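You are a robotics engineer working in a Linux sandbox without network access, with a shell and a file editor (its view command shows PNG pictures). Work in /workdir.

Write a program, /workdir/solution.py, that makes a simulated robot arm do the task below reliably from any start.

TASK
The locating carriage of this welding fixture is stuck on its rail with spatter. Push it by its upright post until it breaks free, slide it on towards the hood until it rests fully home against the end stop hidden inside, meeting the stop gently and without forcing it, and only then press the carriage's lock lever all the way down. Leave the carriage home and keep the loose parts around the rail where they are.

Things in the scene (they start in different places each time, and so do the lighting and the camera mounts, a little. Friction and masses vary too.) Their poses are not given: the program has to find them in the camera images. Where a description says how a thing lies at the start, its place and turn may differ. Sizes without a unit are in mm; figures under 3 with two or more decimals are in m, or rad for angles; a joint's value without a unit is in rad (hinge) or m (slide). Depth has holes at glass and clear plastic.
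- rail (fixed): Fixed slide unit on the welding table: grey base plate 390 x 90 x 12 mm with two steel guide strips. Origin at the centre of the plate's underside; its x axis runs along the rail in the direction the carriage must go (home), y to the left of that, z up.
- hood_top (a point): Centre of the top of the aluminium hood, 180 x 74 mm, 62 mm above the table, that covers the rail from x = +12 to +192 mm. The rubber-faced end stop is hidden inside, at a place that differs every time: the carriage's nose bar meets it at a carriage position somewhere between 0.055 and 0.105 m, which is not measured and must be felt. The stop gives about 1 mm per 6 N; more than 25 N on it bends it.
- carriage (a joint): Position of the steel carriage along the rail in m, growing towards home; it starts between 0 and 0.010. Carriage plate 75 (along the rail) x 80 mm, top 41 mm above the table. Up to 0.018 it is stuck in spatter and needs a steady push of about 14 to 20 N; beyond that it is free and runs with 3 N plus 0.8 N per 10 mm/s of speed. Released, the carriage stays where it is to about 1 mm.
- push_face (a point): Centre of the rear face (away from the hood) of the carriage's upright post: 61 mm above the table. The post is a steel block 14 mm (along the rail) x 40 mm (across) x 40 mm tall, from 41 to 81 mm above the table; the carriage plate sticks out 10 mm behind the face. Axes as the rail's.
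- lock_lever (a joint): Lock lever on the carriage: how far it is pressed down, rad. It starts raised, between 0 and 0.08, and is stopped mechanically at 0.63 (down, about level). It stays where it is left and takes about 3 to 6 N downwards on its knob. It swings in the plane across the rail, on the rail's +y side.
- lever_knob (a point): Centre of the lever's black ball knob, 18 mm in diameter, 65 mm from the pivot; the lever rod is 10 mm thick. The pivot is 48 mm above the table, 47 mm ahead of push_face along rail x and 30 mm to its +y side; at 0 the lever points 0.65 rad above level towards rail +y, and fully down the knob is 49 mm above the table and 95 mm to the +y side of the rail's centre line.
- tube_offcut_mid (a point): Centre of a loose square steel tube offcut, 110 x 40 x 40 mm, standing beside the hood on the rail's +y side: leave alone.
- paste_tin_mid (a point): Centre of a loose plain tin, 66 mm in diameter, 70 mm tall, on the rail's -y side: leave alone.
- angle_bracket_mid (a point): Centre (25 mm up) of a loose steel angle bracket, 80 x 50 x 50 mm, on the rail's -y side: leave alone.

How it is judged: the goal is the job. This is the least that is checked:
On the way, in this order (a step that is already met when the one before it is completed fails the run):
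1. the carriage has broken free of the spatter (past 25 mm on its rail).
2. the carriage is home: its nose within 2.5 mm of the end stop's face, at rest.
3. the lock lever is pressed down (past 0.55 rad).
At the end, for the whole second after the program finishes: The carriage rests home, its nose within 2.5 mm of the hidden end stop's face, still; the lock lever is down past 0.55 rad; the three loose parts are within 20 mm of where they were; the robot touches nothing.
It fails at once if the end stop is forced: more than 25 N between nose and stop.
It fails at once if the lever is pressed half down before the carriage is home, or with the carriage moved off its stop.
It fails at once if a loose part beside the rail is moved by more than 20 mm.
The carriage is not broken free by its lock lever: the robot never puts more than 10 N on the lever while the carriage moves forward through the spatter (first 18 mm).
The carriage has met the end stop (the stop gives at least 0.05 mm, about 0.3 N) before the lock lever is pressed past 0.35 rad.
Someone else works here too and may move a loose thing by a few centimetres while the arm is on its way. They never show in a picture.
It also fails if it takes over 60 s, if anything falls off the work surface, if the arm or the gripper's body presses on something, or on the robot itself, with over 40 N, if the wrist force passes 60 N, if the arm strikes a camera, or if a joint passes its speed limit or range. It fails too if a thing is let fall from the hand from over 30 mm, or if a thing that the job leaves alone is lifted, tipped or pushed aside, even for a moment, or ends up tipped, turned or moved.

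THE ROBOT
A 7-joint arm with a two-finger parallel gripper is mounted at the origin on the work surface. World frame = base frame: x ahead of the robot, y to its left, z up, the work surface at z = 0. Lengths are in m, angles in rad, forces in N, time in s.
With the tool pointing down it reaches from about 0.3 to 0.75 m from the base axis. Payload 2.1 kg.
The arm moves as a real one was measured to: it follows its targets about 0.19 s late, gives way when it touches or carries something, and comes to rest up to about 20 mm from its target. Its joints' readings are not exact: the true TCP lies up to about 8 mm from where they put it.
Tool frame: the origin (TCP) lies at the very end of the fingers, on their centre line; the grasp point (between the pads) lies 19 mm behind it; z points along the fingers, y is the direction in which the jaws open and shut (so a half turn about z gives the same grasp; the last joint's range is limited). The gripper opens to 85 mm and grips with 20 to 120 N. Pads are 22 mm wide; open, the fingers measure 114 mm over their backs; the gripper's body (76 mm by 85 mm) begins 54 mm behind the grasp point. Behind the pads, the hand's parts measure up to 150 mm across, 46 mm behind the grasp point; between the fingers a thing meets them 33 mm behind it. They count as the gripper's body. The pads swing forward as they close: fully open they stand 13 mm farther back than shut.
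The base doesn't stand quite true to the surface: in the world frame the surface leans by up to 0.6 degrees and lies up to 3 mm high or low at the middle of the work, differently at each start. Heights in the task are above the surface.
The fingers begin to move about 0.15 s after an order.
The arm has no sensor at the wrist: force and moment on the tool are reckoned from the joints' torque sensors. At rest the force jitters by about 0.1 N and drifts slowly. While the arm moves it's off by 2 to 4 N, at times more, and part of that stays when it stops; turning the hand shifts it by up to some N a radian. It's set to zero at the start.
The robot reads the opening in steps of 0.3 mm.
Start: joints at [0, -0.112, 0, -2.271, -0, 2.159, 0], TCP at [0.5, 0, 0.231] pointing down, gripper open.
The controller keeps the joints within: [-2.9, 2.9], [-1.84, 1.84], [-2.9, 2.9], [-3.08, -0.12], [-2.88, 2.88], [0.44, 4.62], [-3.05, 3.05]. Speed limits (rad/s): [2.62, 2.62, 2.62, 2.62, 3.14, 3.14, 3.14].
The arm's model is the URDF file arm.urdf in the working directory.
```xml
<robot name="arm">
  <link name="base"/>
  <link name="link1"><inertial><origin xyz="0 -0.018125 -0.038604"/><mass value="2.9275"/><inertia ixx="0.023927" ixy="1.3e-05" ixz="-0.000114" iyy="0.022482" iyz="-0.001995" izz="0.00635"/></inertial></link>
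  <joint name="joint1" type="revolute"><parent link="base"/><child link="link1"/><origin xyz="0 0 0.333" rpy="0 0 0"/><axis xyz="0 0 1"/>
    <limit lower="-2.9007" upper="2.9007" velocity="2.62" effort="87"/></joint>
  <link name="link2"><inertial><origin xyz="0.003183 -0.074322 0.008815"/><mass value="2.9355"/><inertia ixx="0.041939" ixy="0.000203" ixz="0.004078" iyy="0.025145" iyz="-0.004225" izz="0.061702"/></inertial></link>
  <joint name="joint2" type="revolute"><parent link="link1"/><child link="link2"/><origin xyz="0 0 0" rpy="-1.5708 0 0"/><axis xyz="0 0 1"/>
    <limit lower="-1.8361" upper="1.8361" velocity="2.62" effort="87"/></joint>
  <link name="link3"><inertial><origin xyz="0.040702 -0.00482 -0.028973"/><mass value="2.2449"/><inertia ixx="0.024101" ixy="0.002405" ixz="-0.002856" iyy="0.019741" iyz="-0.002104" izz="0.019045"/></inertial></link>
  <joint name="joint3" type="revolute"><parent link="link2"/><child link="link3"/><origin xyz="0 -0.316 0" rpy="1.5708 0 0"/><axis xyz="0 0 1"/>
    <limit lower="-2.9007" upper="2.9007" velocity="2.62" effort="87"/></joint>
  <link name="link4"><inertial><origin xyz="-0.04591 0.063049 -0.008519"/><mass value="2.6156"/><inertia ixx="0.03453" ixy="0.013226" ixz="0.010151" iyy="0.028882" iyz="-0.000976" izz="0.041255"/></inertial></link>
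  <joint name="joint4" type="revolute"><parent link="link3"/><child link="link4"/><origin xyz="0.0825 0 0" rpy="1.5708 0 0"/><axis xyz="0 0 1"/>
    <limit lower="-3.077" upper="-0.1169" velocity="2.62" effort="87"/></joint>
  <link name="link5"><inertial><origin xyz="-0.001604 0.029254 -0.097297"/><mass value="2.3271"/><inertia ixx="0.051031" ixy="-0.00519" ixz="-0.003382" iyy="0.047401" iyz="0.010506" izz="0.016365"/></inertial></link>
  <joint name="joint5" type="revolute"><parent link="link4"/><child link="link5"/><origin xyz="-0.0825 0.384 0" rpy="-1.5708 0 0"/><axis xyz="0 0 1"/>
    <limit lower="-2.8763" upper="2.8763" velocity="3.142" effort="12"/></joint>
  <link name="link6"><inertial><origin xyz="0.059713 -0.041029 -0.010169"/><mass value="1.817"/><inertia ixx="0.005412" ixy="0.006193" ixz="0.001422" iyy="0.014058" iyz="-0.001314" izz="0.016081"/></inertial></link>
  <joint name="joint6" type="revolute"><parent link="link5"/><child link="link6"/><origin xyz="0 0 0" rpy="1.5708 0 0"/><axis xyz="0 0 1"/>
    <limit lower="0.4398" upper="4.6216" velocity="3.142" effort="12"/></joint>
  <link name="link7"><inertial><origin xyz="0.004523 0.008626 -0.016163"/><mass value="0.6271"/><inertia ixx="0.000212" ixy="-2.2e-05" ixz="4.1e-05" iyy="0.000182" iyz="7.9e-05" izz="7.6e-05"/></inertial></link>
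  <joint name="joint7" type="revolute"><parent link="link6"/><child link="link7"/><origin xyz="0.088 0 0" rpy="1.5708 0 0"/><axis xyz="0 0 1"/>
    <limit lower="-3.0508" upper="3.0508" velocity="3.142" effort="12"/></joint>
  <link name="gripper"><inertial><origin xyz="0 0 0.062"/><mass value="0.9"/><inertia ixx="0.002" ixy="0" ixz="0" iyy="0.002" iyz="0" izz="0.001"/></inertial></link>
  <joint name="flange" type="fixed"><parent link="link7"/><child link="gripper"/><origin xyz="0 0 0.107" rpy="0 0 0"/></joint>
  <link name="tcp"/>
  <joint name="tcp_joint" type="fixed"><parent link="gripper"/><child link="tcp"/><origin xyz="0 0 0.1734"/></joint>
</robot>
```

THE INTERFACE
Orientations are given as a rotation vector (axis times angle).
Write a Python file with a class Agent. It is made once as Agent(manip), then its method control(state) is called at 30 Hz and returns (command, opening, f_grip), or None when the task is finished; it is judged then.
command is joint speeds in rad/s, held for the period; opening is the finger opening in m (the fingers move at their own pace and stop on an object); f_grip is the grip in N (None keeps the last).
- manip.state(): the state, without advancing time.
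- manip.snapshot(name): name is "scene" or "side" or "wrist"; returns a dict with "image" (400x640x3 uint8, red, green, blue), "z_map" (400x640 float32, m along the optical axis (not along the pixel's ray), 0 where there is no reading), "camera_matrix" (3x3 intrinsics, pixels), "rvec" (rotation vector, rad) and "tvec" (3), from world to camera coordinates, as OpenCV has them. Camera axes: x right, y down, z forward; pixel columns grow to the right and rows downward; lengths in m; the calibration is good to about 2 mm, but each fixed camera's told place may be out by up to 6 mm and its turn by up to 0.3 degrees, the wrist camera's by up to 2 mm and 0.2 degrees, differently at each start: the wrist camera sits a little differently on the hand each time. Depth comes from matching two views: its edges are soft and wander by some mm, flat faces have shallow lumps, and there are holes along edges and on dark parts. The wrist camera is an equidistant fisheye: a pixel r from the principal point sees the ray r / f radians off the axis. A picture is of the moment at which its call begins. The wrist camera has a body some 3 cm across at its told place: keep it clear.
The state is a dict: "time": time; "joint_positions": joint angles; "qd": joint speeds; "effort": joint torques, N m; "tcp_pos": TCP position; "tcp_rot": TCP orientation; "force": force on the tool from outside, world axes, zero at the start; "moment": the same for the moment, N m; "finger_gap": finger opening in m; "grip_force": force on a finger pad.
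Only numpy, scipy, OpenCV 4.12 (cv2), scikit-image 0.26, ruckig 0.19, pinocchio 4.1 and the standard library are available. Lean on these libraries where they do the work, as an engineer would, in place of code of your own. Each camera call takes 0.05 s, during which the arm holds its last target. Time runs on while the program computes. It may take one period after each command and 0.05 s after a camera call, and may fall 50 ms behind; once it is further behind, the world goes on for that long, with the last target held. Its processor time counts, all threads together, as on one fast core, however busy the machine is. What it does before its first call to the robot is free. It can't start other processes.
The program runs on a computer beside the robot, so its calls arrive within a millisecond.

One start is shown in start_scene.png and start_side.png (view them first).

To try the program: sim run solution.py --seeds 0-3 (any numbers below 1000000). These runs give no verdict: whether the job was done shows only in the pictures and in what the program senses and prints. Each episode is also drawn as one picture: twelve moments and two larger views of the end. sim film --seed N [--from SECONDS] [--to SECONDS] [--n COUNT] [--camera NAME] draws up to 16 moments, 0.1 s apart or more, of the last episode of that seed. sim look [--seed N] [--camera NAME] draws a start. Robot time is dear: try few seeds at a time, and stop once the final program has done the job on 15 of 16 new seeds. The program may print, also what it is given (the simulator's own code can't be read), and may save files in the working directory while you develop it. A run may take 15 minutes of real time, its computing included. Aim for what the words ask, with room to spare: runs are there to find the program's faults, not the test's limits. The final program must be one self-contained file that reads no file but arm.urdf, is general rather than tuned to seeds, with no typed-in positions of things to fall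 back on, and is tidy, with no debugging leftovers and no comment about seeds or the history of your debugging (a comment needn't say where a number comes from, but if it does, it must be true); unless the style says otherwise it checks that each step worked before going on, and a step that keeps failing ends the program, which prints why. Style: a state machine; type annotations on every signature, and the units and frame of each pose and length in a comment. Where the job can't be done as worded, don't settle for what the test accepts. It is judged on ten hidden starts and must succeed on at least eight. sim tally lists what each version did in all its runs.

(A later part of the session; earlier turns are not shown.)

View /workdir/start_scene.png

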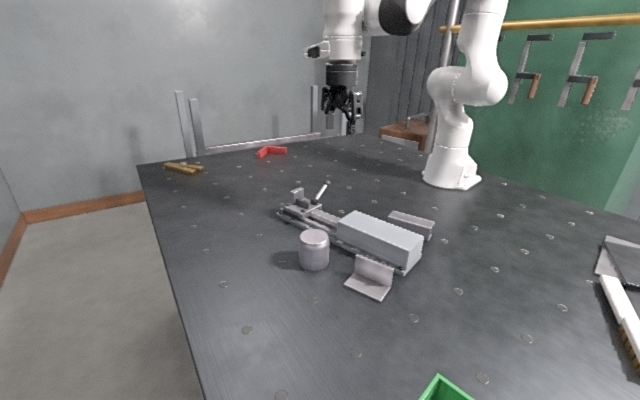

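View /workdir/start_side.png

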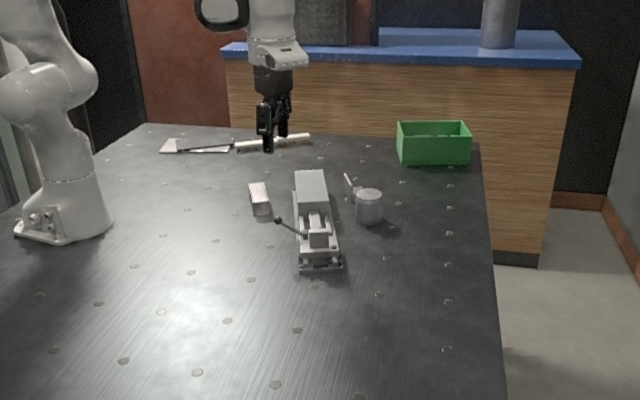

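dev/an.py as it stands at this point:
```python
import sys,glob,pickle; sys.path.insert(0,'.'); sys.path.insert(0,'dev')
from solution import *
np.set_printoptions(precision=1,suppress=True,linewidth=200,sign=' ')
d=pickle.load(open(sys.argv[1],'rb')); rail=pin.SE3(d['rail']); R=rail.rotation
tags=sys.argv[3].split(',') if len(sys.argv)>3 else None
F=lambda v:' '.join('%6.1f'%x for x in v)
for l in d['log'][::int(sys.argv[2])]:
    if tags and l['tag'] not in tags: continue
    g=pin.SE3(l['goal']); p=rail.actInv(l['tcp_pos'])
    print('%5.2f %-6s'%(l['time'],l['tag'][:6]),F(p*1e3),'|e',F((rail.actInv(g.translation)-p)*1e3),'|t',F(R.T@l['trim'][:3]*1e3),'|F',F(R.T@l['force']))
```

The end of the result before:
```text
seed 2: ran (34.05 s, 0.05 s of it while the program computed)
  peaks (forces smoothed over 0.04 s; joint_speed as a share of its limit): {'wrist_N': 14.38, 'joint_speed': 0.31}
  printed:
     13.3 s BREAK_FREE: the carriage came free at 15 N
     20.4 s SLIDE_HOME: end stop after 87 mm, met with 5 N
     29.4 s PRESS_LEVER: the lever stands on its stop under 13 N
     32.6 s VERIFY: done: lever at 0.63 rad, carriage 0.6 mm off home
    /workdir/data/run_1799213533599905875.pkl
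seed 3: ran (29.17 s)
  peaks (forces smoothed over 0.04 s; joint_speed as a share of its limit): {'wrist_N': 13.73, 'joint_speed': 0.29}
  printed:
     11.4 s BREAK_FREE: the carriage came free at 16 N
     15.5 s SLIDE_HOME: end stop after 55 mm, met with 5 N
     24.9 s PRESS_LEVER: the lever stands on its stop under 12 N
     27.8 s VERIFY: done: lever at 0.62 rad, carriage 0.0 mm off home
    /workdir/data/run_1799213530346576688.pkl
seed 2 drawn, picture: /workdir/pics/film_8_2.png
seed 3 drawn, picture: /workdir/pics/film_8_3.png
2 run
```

```bash
cd /workdir; python3 dev/an.py data/run_1799213530346576688.pkl 5; cat > dev/shots.py <<'E'
import sys,pickle,cv2,numpy as np
rows=[]
for f in sys.argv[1:]:
    d=pickle.load(open(f,'rb'))
    ims=[cv2.resize(s[2]['image'][110:300,200:400,::-1],None,fx=1.5,fy=1.5) for s in d['shots'] if s[0] in('FIND_LEVER','PRESS_LEVER','VERIFY')]
    ims=(ims+[ims[0]*0]*6)[:6]; rows.append(np.hstack(ims))
cv2.imwrite('pics/v.png',np.vstack(rows))
E
python3 dev/shots.py data/run_*
```

View /workdir/pics/v.png

View /workdir/pics/film_8_3.png

```text
 0.00 LOCATE  -56.6   37.2  224.8 |e    0.0    0.0    0.0 |t    0.0    0.0    0.0 |F    0.0    0.0    0.0
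 0.27 SURVEY  -56.6   37.2  224.9 |e    4.3   -6.8   -0.5 |t    0.4   -0.6   -0.0 |F    0.4    0.3    0.4
 0.43 SURVEY  -54.0   36.0  224.2 |e   13.3  -24.1   -1.3 |t    1.8   -3.3   -0.1 |F   -1.1    1.3   -2.1
 0.60 SURVEY  -40.9   20.8  224.5 |e   15.9  -34.2   -3.4 |t    2.4   -6.1   -0.4 |F   -0.9    2.0   -3.5
 0.77 SURVEY  -24.6   -5.4  223.4 |e   15.3  -33.3   -4.3 |t    1.0   -8.1   -1.5 |F    1.0    1.0   -2.2
 0.93 SURVEY  -11.9  -31.0  218.5 |e   14.2  -26.2   -0.8 |t   -0.2   -9.2   -1.6 |F   -0.8    0.7   -2.9
 1.10 SURVEY   -0.5  -54.2  215.1 |e    7.1   -9.8    2.1 |t   -0.5   -8.7   -0.3 |F   -0.2    0.7   -1.4
 1.27 SURVEY    7.2  -65.5  215.1 |e   -0.7    1.5    2.1 |t   -1.6   -6.5    1.0 |F    1.0   -0.2   -1.7
 1.43 SURVEY    6.8  -65.6  216.6 |e   -0.3    1.6    0.7 |t   -2.2   -5.2    1.7 |F   -0.9   -0.2   -2.2
 1.60 SURVEY    6.3  -65.3  217.1 |e    0.2    1.4    0.2 |t   -2.1   -4.4    1.9 |F   -1.3    1.9   -2.1
 1.82 APPROA    6.7  -65.2  217.0 |e   -3.4    2.3   -1.2 |t   -2.2   -3.8    1.9 |F   -1.7    2.2   -2.4
 1.98 APPROA    4.2  -64.7  216.9 |e  -10.2    4.8   -5.1 |t   -2.9   -2.9    1.6 |F   -0.8   -0.6   -3.4
 2.15 APPROA   -5.6  -62.2  214.8 |e  -15.3    7.0   -9.5 |t   -3.1   -1.9    0.5 |F   -0.9    0.6   -0.6
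 2.32 APPROA  -18.7  -55.5  208.0 |e  -21.7    6.7  -11.3 |t   -3.0   -1.5   -0.7 |F   -1.5    0.9   -2.6
 2.48 APPROA  -36.0  -50.4  198.8 |e  -27.3    9.0  -12.1 |t   -3.5   -1.5   -1.2 |F   -1.9    2.1   -3.8
 2.65 APPROA  -60.2  -43.6  188.9 |e  -27.9   10.2  -13.1 |t   -3.6   -1.0   -1.5 |F   -1.6    2.1   -3.0
 2.82 APPROA  -86.6  -33.7  178.5 |e  -26.6    8.4  -13.7 |t   -2.2   -1.2   -1.7 |F   -1.8   -0.7   -3.3
 2.98 APPROA -108.2  -25.5  167.9 |e  -28.8    7.9  -13.5 |t   -1.3   -2.0   -2.1 |F   -2.7    0.5   -1.7
 3.15 APPROA -130.6  -18.5  157.1 |e  -27.4    7.7  -11.9 |t   -1.8   -2.5   -2.4 |F   -0.9    0.6   -0.8
 3.32 APPROA -154.4   -9.4  146.2 |e  -20.5    4.0   -8.4 |t   -1.7   -3.5   -2.1 |F   -2.8    2.1   -2.2
 3.48 APPROA -170.7   -2.6  138.1 |e  -15.8    1.0   -5.4 |t   -1.1   -5.6   -1.3 |F   -2.5   -0.2   -1.9
 3.65 APPROA -180.6   -1.7  134.3 |e  -11.6    1.9   -4.1 |t   -1.9   -6.8   -1.0 |F   -2.5    2.0   -0.1
 3.82 APPROA -189.7   -0.4  131.1 |e   -3.0    0.7   -1.1 |t   -2.6   -6.8   -1.1 |F   -1.0    0.8   -1.0
 3.98 APPROA -194.0    1.9  128.7 |e    1.3   -1.5    1.3 |t   -2.0   -7.4   -0.6 |F   -0.7    0.3   -2.5
 4.20 APPROA -191.2   -1.2  129.6 |e   -1.2    1.8   -0.4 |t   -1.9   -7.6   -0.1 |F   -1.2    0.5   -1.4
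 4.37 APPROA -190.9   -1.7  129.7 |e    1.3    4.7   -7.6 |t   -2.8   -6.3   -0.4 |F   -2.6    2.4   -1.0
 4.53 APPROA -192.9    0.4  126.3 |e    7.3    6.1  -14.3 |t   -2.0   -5.1   -1.9 |F   -3.8    2.1   -2.7
 4.70 APPROA -187.4    3.5  113.8 |e    4.1    4.9   -7.6 |t   -0.9   -4.0   -2.6 |F   -2.1    1.8   -1.0
 4.87 APPROA -180.6    6.4  103.8 |e   -2.7    2.1   -0.0 |t   -2.1   -3.2   -0.7 |F   -1.3    0.3   -2.5
 5.03 APPROA -183.5    7.5  103.7 |e    0.2    0.9   -8.2 |t   -3.0   -2.7    0.1 |F   -2.9   -0.2   -3.4
 5.20 APPROA -185.8    8.0  101.5 |e    2.6    0.5  -18.2 |t   -1.9   -2.4   -1.7 |F   -1.3    0.9   -1.9
 5.37 APPROA -181.6    8.0   87.6 |e   -1.6    0.5  -16.9 |t   -1.8   -2.1   -3.6 |F   -2.3    1.0   -1.0
 5.53 APPROA -180.5    9.2   70.3 |e   -2.7   -0.7   -8.8 |t   -3.2   -2.2   -2.8 |F   -1.3    0.9   -2.1
 5.70 APPROA -183.4   11.6   61.5 |e    0.2   -3.2   -3.5 |t   -3.6   -3.4   -1.0 |F   -2.1   -0.3   -1.4
 5.87 APPROA -183.2    9.9   60.6 |e   -0.0   -1.4   -2.6 |t   -3.4   -4.6   -0.7 |F   -2.8    0.4   -3.1
 6.03 APPROA -181.3    7.6   59.6 |e   -2.0    0.9   -1.6 |t   -4.1   -4.5   -1.6 |F    0.1    0.6   -2.3
 6.20 APPROA -183.2    9.0   56.9 |e   -0.1   -0.5    1.1 |t   -4.7   -4.4   -1.6 |F   -2.9    0.4   -1.7
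 6.37 APPROA -184.7    9.6   56.7 |e    1.5   -1.2    1.3 |t   -4.1   -5.0   -0.9 |F   -2.0    0.4   -1.6
 6.53 APPROA -182.8    7.2   57.5 |e   -0.4    1.3    0.5 |t   -3.8   -4.9   -0.5 |F   -0.7    0.8    0.2
 6.70 BREAK_ -182.6    7.0   57.5 |e   -0.1    1.4    0.5 |t   -4.2   -4.2   -0.4 |F   -1.2    0.2   -0.3
 6.87 BREAK_ -184.7    8.3   57.5 |e    4.7    0.2    0.5 |t   -4.2   -4.2   -0.4 |F   -1.7    2.6   -2.6
 7.03 BREAK_ -183.2    7.4   57.4 |e    5.8    1.0    0.6 |t   -4.2   -4.2   -0.4 |F   -3.2    2.1   -1.2
 7.20 BREAK_ -180.5    5.9   57.4 |e    5.8    2.6    0.6 |t   -4.2   -4.2   -0.4 |F   -2.9   -0.3   -1.5
 7.37 BREAK_ -179.1    5.1   57.4 |e    7.1    3.3    0.6 |t   -4.2   -4.2   -0.4 |F   -2.9    1.6   -2.6
 7.53 BREAK_ -177.5    5.0   56.9 |e    8.1    3.4    1.1 |t   -4.2   -4.2   -0.4 |F   -3.3    0.6   -2.5
 7.70 BREAK_ -175.3    5.0   56.1 |e    8.5    3.5    1.9 |t   -4.2   -4.2   -0.4 |F   -2.5   -0.0   -1.0
 7.87 BREAK_ -173.0    4.6   55.6 |e    8.9    3.9    2.4 |t   -4.2   -4.2   -0.4 |F   -2.6   -0.1   -2.3
 8.03 BREAK_ -170.7    4.5   54.9 |e    9.4    4.0    3.1 |t   -4.2   -4.2   -0.4 |F   -2.8    0.7   -1.1
 8.20 BREAK_ -168.4    4.7   54.6 |e    9.7    3.7    3.4 |t   -4.2   -4.2   -0.4 |F   -3.9    1.5   -3.6
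 8.37 BREAK_ -167.4    5.0   55.0 |e   11.4    3.4    3.0 |t   -4.2   -4.2   -0.4 |F   -4.9    0.4   -3.0
 8.53 BREAK_ -167.4    5.0   55.1 |e   14.0    3.5    2.9 |t   -4.2   -4.2   -0.4 |F   -5.3    1.0   -4.3
 8.70 BREAK_ -167.3    4.9   55.1 |e   16.6    3.6    2.9 |t   -4.2   -4.2   -0.4 |F   -5.6    0.0   -4.2
 8.87 BREAK_ -167.3    4.9   55.1 |e   19.3    3.6    2.9 |t   -4.2   -4.2   -0.4 |F   -6.0    0.0   -4.9
 9.03 BREAK_ -167.2    4.8   55.1 |e   21.9    3.6    2.9 |t   -4.2   -4.2   -0.4 |F   -6.9   -0.4   -4.8
 9.20 BREAK_ -167.2    4.8   55.1 |e   24.5    3.6    2.9 |t   -4.2   -4.2   -0.4 |F   -8.0   -0.1   -4.9
 9.37 BREAK_ -167.1    4.8   55.1 |e   27.1    3.6    2.9 |t   -4.2   -4.2   -0.4 |F   -8.9    0.3   -5.0
 9.53 BREAK_ -167.1    4.8   55.1 |e   29.7    3.6    2.9 |t   -4.2   -4.2   -0.4 |F   -9.9    0.3   -4.8
 9.70 BREAK_ -167.0    4.8   55.1 |e   32.3    3.6    2.9 |t   -4.2   -4.2   -0.4 |F  -10.9    0.5   -5.0
 9.87 BREAK_ -166.9    4.8   55.1 |e   34.9    3.7    2.9 |t   -4.2   -4.2   -0.4 |F  -11.9    0.5   -5.1
10.03 BREAK_ -166.9    4.8   55.1 |e   37.5    3.7    2.9 |t   -4.2   -4.2   -0.4 |F  -12.7    0.4   -5.0
10.20 BREAK_ -166.8    4.8   55.0 |e   40.1    3.7    2.9 |t   -4.2   -4.2   -0.4 |F  -14.0    0.6   -5.0
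10.37 BREAK_ -166.5    4.8   55.0 |e   42.5    3.7    2.9 |t   -4.2   -4.2   -0.4 |F  -14.4    2.1   -5.3
10.53 BREAK_ -165.0    4.7   55.0 |e   43.6    3.8    2.9 |t   -4.2   -4.2   -0.4 |F  -14.2    1.2   -4.2
10.70 BREAK_ -163.2    4.6   55.1 |e   44.5    3.8    2.9 |t   -4.2   -4.2   -0.4 |F  -16.6    1.0   -5.7
10.87 BREAK_ -161.2    4.5   55.1 |e   45.2    3.9    2.9 |t   -4.2   -4.2   -0.4 |F  -16.7    0.6   -3.0
11.03 BREAK_ -159.3    4.5   55.1 |e   45.9    4.0    2.9 |t   -4.2   -4.2   -0.4 |F  -16.8    0.8   -5.1
11.20 BREAK_ -156.9    4.3   55.1 |e   46.2    4.1    2.9 |t   -4.2   -4.2   -0.4 |F  -14.4    0.8   -3.2
11.37 BREAK_ -146.7    3.9   55.1 |e   38.7    4.5    2.9 |t   -4.2   -4.2   -0.4 |F  -10.5    2.2   -0.8
11.53 SLIDE_ -138.1    3.7   55.3 |e    8.9    4.8    2.7 |t   -4.2   -4.2   -0.4 |F   -4.5    1.1   -2.6
11.70 SLIDE_ -137.7    4.8   55.0 |e   10.4    3.6    3.0 |t   -4.2   -4.2   -0.4 |F   -3.6    1.0   -2.5
11.87 SLIDE_ -137.7    4.8   55.0 |e   12.2    3.6    3.0 |t   -4.2   -4.2   -0.4 |F   -3.6    1.0   -2.6
12.03 SLIDE_ -137.7    4.8   55.0 |e   14.0    3.6    3.0 |t   -4.2   -4.2   -0.4 |F   -3.0    1.3   -2.7
12.20 SLIDE_ -137.6    4.9   55.0 |e   15.8    3.6    3.0 |t   -4.2   -4.2   -0.4 |F   -4.5    0.5   -3.7
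12.37 SLIDE_ -137.3    4.9   55.0 |e   17.3    3.5    3.0 |t   -4.2   -4.2   -0.4 |F   -6.5    1.1   -3.4
12.53 SLIDE_ -136.1    4.9   55.0 |e   17.9    3.6    3.0 |t   -4.2   -4.2   -0.4 |F   -4.6    0.8   -3.6
12.70 SLIDE_ -134.3    4.7   55.1 |e   17.9    3.7    2.9 |t   -4.2   -4.2   -0.4 |F   -7.0    2.3   -3.7
12.87 SLIDE_ -132.1    4.6   55.1 |e   17.6    3.9    2.8 |t   -4.2   -4.2   -0.4 |F   -4.9    1.0   -2.8
13.03 SLIDE_ -130.0    4.4   55.2 |e   17.3    4.0    2.8 |t   -4.2   -4.2   -0.4 |F   -5.7    0.3   -4.5
13.20 SLIDE_ -128.0    4.3   55.2 |e   17.1    4.1    2.8 |t   -4.2   -4.2   -0.4 |F   -6.4   -0.2   -3.3
13.37 SLIDE_ -126.1    4.3   55.3 |e   17.1    4.2    2.7 |t   -4.2   -4.2   -0.4 |F   -6.3   -1.1   -5.2
13.53 SLIDE_ -124.2    4.2   55.3 |e   17.1    4.3    2.7 |t   -4.2   -4.2   -0.4 |F   -5.2   -1.1   -3.6
13.70 SLIDE_ -122.5    4.1   55.3 |e   17.2    4.3    2.7 |t   -4.2   -4.2   -0.4 |F   -6.2   -1.6   -2.7
13.87 SLIDE_ -120.8    4.0   55.3 |e   17.3    4.4    2.6 |t   -4.2   -4.2   -0.4 |F   -5.9   -0.8   -3.4
14.03 SLIDE_ -119.2    4.0   55.4 |e   17.5    4.5    2.6 |t   -4.2   -4.2   -0.4 |F   -5.3   -0.2   -3.2
14.20 SLIDE_ -117.5    3.9   55.4 |e   17.7    4.6    2.6 |t   -4.2   -4.2   -0.4 |F   -5.3   -1.3   -2.9
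14.37 SLIDE_ -115.8    3.8   55.4 |e   17.8    4.6    2.6 |t   -4.2   -4.2   -0.4 |F   -7.1   -0.8   -4.1
14.53 SLIDE_ -114.1    3.7   55.4 |e   17.9    4.7    2.6 |t   -4.2   -4.2   -0.4 |F   -5.1    0.5   -3.3
14.70 SLIDE_ -113.7    3.7   55.4 |e   19.4    4.8    2.5 |t   -4.2   -4.2   -0.4 |F   -5.5    1.7   -4.3
14.87 SLIDE_ -113.6    3.7   55.4 |e   21.1    4.7    2.6 |t   -4.2   -4.2   -0.4 |F   -7.2    1.6   -4.4
15.03 SLIDE_ -113.4    3.7   55.4 |e   22.8    4.8    2.6 |t   -4.2   -4.2   -0.4 |F   -8.0    2.3   -5.0
15.20 SLIDE_ -113.3    3.7   55.4 |e   24.4    4.8    2.5 |t   -4.2   -4.2   -0.4 |F   -9.3    1.8   -4.4
15.37 SLIDE_ -113.1    3.7   55.4 |e   26.1    4.8    2.5 |t   -4.2   -4.2   -0.4 |F  -10.0    1.5   -4.0
15.53 LEAVE_ -112.9    3.7   55.4 |e   24.4    4.8    2.5 |t   -4.2   -4.2   -0.4 |F  -11.4    1.2   -5.1
15.70 LEAVE_ -112.9    3.7   55.4 |e   17.7    4.8    2.5 |t   -4.2   -4.2   -0.4 |F  -11.1    0.5   -4.8
15.87 LEAVE_ -113.1    3.7   55.4 |e   11.1    4.7    2.5 |t   -4.2   -4.2   -0.4 |F   -8.9   -0.6   -4.5
16.03 LEAVE_ -113.2    3.8   55.5 |e    4.7    4.7    2.5 |t   -4.2   -4.2   -0.4 |F   -5.9    0.0   -3.3
16.20 LEAVE_ -114.0    4.2   55.4 |e   -1.3    4.2    2.6 |t   -4.2   -4.2   -0.4 |F   -2.7    1.5   -1.7
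16.37 LEAVE_ -116.5    5.9   55.2 |e    0.0    1.9    2.3 |t   -4.4   -2.6    0.9 |F   -2.8    1.6   -2.2
16.53 LEAVE_ -119.5    7.3   55.4 |e    0.2   -1.2    1.1 |t   -3.3   -2.2    2.1 |F   -1.4    1.7   -3.1
16.70 LEAVE_ -120.2    6.1   56.7 |e   -1.5   -1.4   -1.1 |t   -2.3   -2.1    2.5 |F   -2.1    1.7   -3.0
16.87 LEAVE_ -120.9    5.0   57.7 |e   -1.3   -0.6   -1.4 |t   -2.0   -1.9    1.9 |F   -1.4    2.9   -3.2
17.03 LEAVE_ -122.0    5.2   57.4 |e   -0.4   -1.0    8.8 |t   -2.1   -2.1    1.5 |F   -0.9    0.8   -2.2
17.20 LEAVE_ -123.7    4.0   60.2 |e    1.0   -0.0   24.1 |t   -1.7   -2.3    3.2 |F   -0.6   -0.4   -2.3
17.37 LEAVE_ -125.5    0.7   73.9 |e    2.5    2.9   31.0 |t   -0.5   -1.2    5.7 |F   -1.3    1.0   -3.1
17.53 LEAVE_ -125.9    0.4   99.8 |e    2.6    3.0   21.9 |t    1.0    0.6    7.4 |F   -1.9    1.3   -4.2
17.70 LEAVE_ -125.8    0.9  122.6 |e    2.4    2.3    7.0 |t    2.4    2.0    5.6 |F   -0.8   -0.0   -1.9
17.87 FIND_L -125.2    2.1  128.9 |e    4.3    7.5    1.0 |t    3.5    3.1    3.4 |F   -1.0   -0.2   -2.5
18.03 FIND_L -122.6    7.2  125.3 |e   10.9   25.0    4.6 |t    4.6    4.7    4.3 |F   -4.2    1.6   -3.1
18.20 FIND_L -115.2   22.8  125.5 |e   15.4   38.5    4.4 |t    5.7    6.9    6.8 |F   -3.3   -0.9   -3.1
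18.37 FIND_L -102.2   51.7  131.2 |e   11.6   32.2   -1.2 |t    6.0    9.0    7.3 |F   -2.9   -0.2   -3.6
18.53 FIND_L  -91.0   80.1  133.5 |e    3.0   10.1   -3.5 |t    5.1    8.4    5.8 |F   -1.6    1.1   -2.0
18.70 FIND_L  -85.8   93.0  131.1 |e   -2.2   -2.8   -1.1 |t    3.7    6.3    4.7 |F   -0.2    2.4   -1.7
18.87 FIND_L  -86.0   92.5  130.5 |e   -2.0   -2.3   -0.5 |t    2.4    4.6    4.5 |F   -1.2    0.8   -1.6
19.03 FIND_L  -86.4   91.9  130.7 |e   -1.6   -1.7   -0.7 |t    1.6    3.7    4.1 |F   -2.7    1.0   -2.1
19.25 PRESS_  -86.7   92.0  130.7 |e    1.6   -2.5   -2.9 |t    1.0    2.8    3.7 |F   -2.5    1.4   -1.8
19.42 PRESS_  -86.5   92.1  130.5 |e    9.2   -4.3   -8.4 |t    1.3    1.7    2.7 |F   -3.1    1.4   -1.4
19.58 PRESS_  -82.1   91.5  127.3 |e   14.8   -5.9  -12.5 |t    2.9    0.1    0.6 |F   -4.1    0.4   -1.3
19.75 PRESS_  -69.1   88.1  118.2 |e   10.9   -4.5  -10.0 |t    3.8   -1.3   -0.9 |F   -3.4    0.9   -2.0
19.92 PRESS_  -57.9   84.9  109.0 |e    4.7   -2.4   -4.6 |t    2.6   -1.9   -0.9 |F   -0.0    0.8   -2.0
20.08 PRESS_  -55.5   84.3  105.2 |e    2.8   -1.9   -1.1 |t    2.0   -2.4   -0.4 |F   -1.4    1.6   -3.1
20.25 PRESS_  -54.6   83.6  105.0 |e    1.8   -1.2   -1.0 |t    2.7   -3.1   -0.5 |F   -3.8    3.3   -2.3
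20.42 PRESS_  -51.9   82.0  105.1 |e   -0.9    0.4   -1.1 |t    2.8   -3.2   -1.0 |F   -0.8    1.2   -3.5
20.58 PRESS_  -51.3   81.7  104.5 |e   -1.4    0.7   -0.4 |t    2.1   -2.8   -1.4 |F   -2.1   -0.1   -3.4
20.80 PRESS_  -51.2   81.9  104.1 |e   -1.5    0.5   -2.2 |t    1.3   -2.6   -1.4 |F   -2.2    1.1   -2.5
20.97 PRESS_  -51.3   81.7  103.7 |e   -1.5    0.7   -4.4 |t    0.6   -2.3   -1.4 |F   -2.2   -0.2   -2.4
21.13 PRESS_  -51.4   81.9  101.5 |e   -1.3    0.5   -4.9 |t   -0.1   -2.0   -1.4 |F   -1.9    1.7   -1.6
21.30 PRESS_  -51.8   82.3   98.5 |e   -1.0    0.1   -4.6 |t   -0.7   -1.9   -1.4 |F   -3.1    0.5    0.6
21.47 PRESS_  -52.3   82.2   95.8 |e   -0.3    2.0   -4.5 |t   -1.0   -1.7   -1.4 |F   -2.0    0.9   -1.9
21.63 PRESS_  -52.5   83.0   93.0 |e    0.0    3.5   -4.4 |t   -1.1   -1.3   -1.4 |F   -2.2    1.9    1.2
21.80 PRESS_  -52.5   84.1   91.7 |e    0.0    2.0   -5.8 |t   -1.1   -0.7   -1.4 |F   -1.5   -0.1    2.5
22.02 PRESS_  -52.3   85.8   89.8 |e   -0.0    2.2   -6.6 |t   -1.2   -0.2   -1.4 |F   -1.2   -0.0   -0.1
22.18 PRESS_  -52.3   86.8   88.5 |e   -0.1    1.7   -7.9 |t   -1.2    0.1   -1.4 |F   -2.8    0.3    0.4
22.35 PRESS_  -52.2   88.4   86.3 |e    0.0    2.3   -8.4 |t   -1.3    0.3   -1.4 |F   -2.1    1.4    2.7
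22.52 PRESS_  -52.1   90.3   83.6 |e    0.1    2.6   -8.3 |t   -1.3    0.4   -1.4 |F   -2.9    0.9    1.1
22.68 PRESS_  -51.9   92.1   80.7 |e    0.1    2.5   -8.1 |t   -1.4    0.4   -1.4 |F   -2.1    1.2    1.3
22.85 PRESS_  -51.7   93.7   77.8 |e    0.1    2.3   -7.9 |t   -1.4    0.7   -1.4 |F   -1.2   -0.6   -0.6
23.02 PRESS_  -51.6   95.1   75.0 |e    0.1    2.0   -7.8 |t   -1.5    0.9   -1.4 |F   -3.2   -1.4   -0.3
23.23 PRESS_  -51.4   96.7   71.6 |e    0.1    2.1   -7.0 |t   -1.5    1.2   -1.4 |F   -0.5   -1.4    0.7
23.40 PRESS_  -51.4   97.5   69.4 |e    0.2    1.8   -7.5 |t   -1.5    1.4   -1.4 |F   -3.5    0.4   -1.5
23.57 PRESS_  -51.3   98.3   67.2 |e    0.1    1.4   -7.9 |t   -1.5    1.7   -1.4 |F   -2.4    0.5   -1.3
23.73 PRESS_  -51.2   99.1   64.6 |e    0.2    1.3   -8.0 |t   -1.5    2.0   -1.4 |F   -0.2   -0.3    1.1
23.90 PRESS_  -51.1   99.9   62.0 |e    0.2    1.2   -8.1 |t   -1.5    2.3   -1.4 |F   -1.9    1.0    1.1
24.07 PRESS_  -51.0  100.5   59.4 |e    0.3    1.1   -8.1 |t   -1.4    2.5   -1.4 |F   -3.1   -1.2    0.5
24.23 PRESS_  -50.9  101.0   56.8 |e    0.2    0.6   -8.2 |t   -1.4    2.7   -1.4 |F   -0.9    1.5    0.8
24.40 PRESS_  -50.9  101.0   55.2 |e    0.2    0.6   -9.2 |t   -1.3    2.9   -1.4 |F    0.3    1.8    6.1
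24.62 PRESS_  -51.0  101.1   55.1 |e    0.2    0.6  -11.8 |t   -1.2    3.2   -1.4 |F   -0.2    1.7    6.6
24.78 PRESS_  -51.0  101.0   55.0 |e    0.3    0.6  -14.4 |t   -1.0    3.5   -1.4 |F   -0.4    3.2    8.2
24.95 VERIFY  -51.0  101.0   54.8 |e    0.3    0.6  -13.2 |t   -0.9    3.8   -1.4 |F    0.3    3.1    9.9
25.12 VERIFY  -51.0  101.0   54.8 |e    0.3    0.6   -6.5 |t   -0.8    4.1   -1.4 |F    1.1    3.3   10.4
25.28 VERIFY  -51.1  101.0   55.0 |e    0.4    0.7    0.0 |t   -0.6    4.4   -1.4 |F    1.3    3.2    6.9
25.45 VERIFY  -51.1  101.0   55.3 |e    0.3    0.5    1.8 |t   -0.4    4.8   -0.8 |F    0.1    1.7    2.2
25.62 VERIFY  -51.0  101.2   55.5 |e    0.1    0.1    4.2 |t   -0.3    5.0    0.1 |F   -1.2    0.3   -0.6
25.78 VERIFY  -50.6  102.5   55.9 |e   -0.4   -1.6    6.4 |t   -0.3    4.8    1.5 |F   -1.6    0.5   -2.7
25.95 VERIFY  -50.4  103.7   58.1 |e   -0.7   -2.9    5.2 |t   -0.6    3.6    3.3 |F   -1.5   -1.1   -3.9
26.12 VERIFY  -51.5  101.6   62.5 |e    0.2   -0.9    9.6 |t   -0.6    2.8    4.5 |F   -0.7    0.2   -2.1
26.28 VERIFY  -51.8  101.4   67.4 |e    0.2   -0.9   22.9 |t   -0.3    2.6    6.3 |F   -1.8   -0.0   -3.5
26.45 VERIFY  -52.3  101.1   82.1 |e    0.4   -1.0   28.7 |t   -0.0    2.1    8.8 |F   -0.2    1.2   -4.1
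26.62 VERIFY  -53.7   98.7  107.1 |e    1.5    1.2   18.7 |t    0.7    2.5    9.5 |F   -1.8   -1.9   -2.4
26.78 VERIFY  -53.7   98.9  126.6 |e    1.2    0.9    3.4 |t    1.6    3.2    7.4 |F   -1.3    1.7   -2.1
26.95 VERIFY  -53.6   99.3  131.7 |e   -7.6   -1.8   -1.7 |t    1.9    3.5    5.1 |F   -2.5   -1.0   -1.7
27.12 VERIFY  -57.4  101.5  131.0 |e  -18.8   -8.1   -1.0 |t    0.7    2.4    4.3 |F   -0.1    0.6   -2.7
27.28 VERIFY  -70.3   99.5  133.2 |e  -16.6   -9.0   -3.2 |t   -0.7    0.3    3.3 |F   -2.3    1.0   -2.9
27.45 VERIFY  -84.9   92.7  133.6 |e   -3.1   -2.5   -3.6 |t   -0.5   -1.0    1.3 |F   -1.2    1.6   -2.0
27.62 VERIFY  -87.9   91.1  128.0 |e   -0.1   -0.9    2.0 |t    0.3   -1.3    1.1 |F   -4.5   -0.2   -2.6
27.78 VERIFY  -87.6   91.7  127.2 |e   -0.3   -1.5    2.8 |t    0.2   -2.0    2.7 |F   -3.3    3.0   -3.0
```

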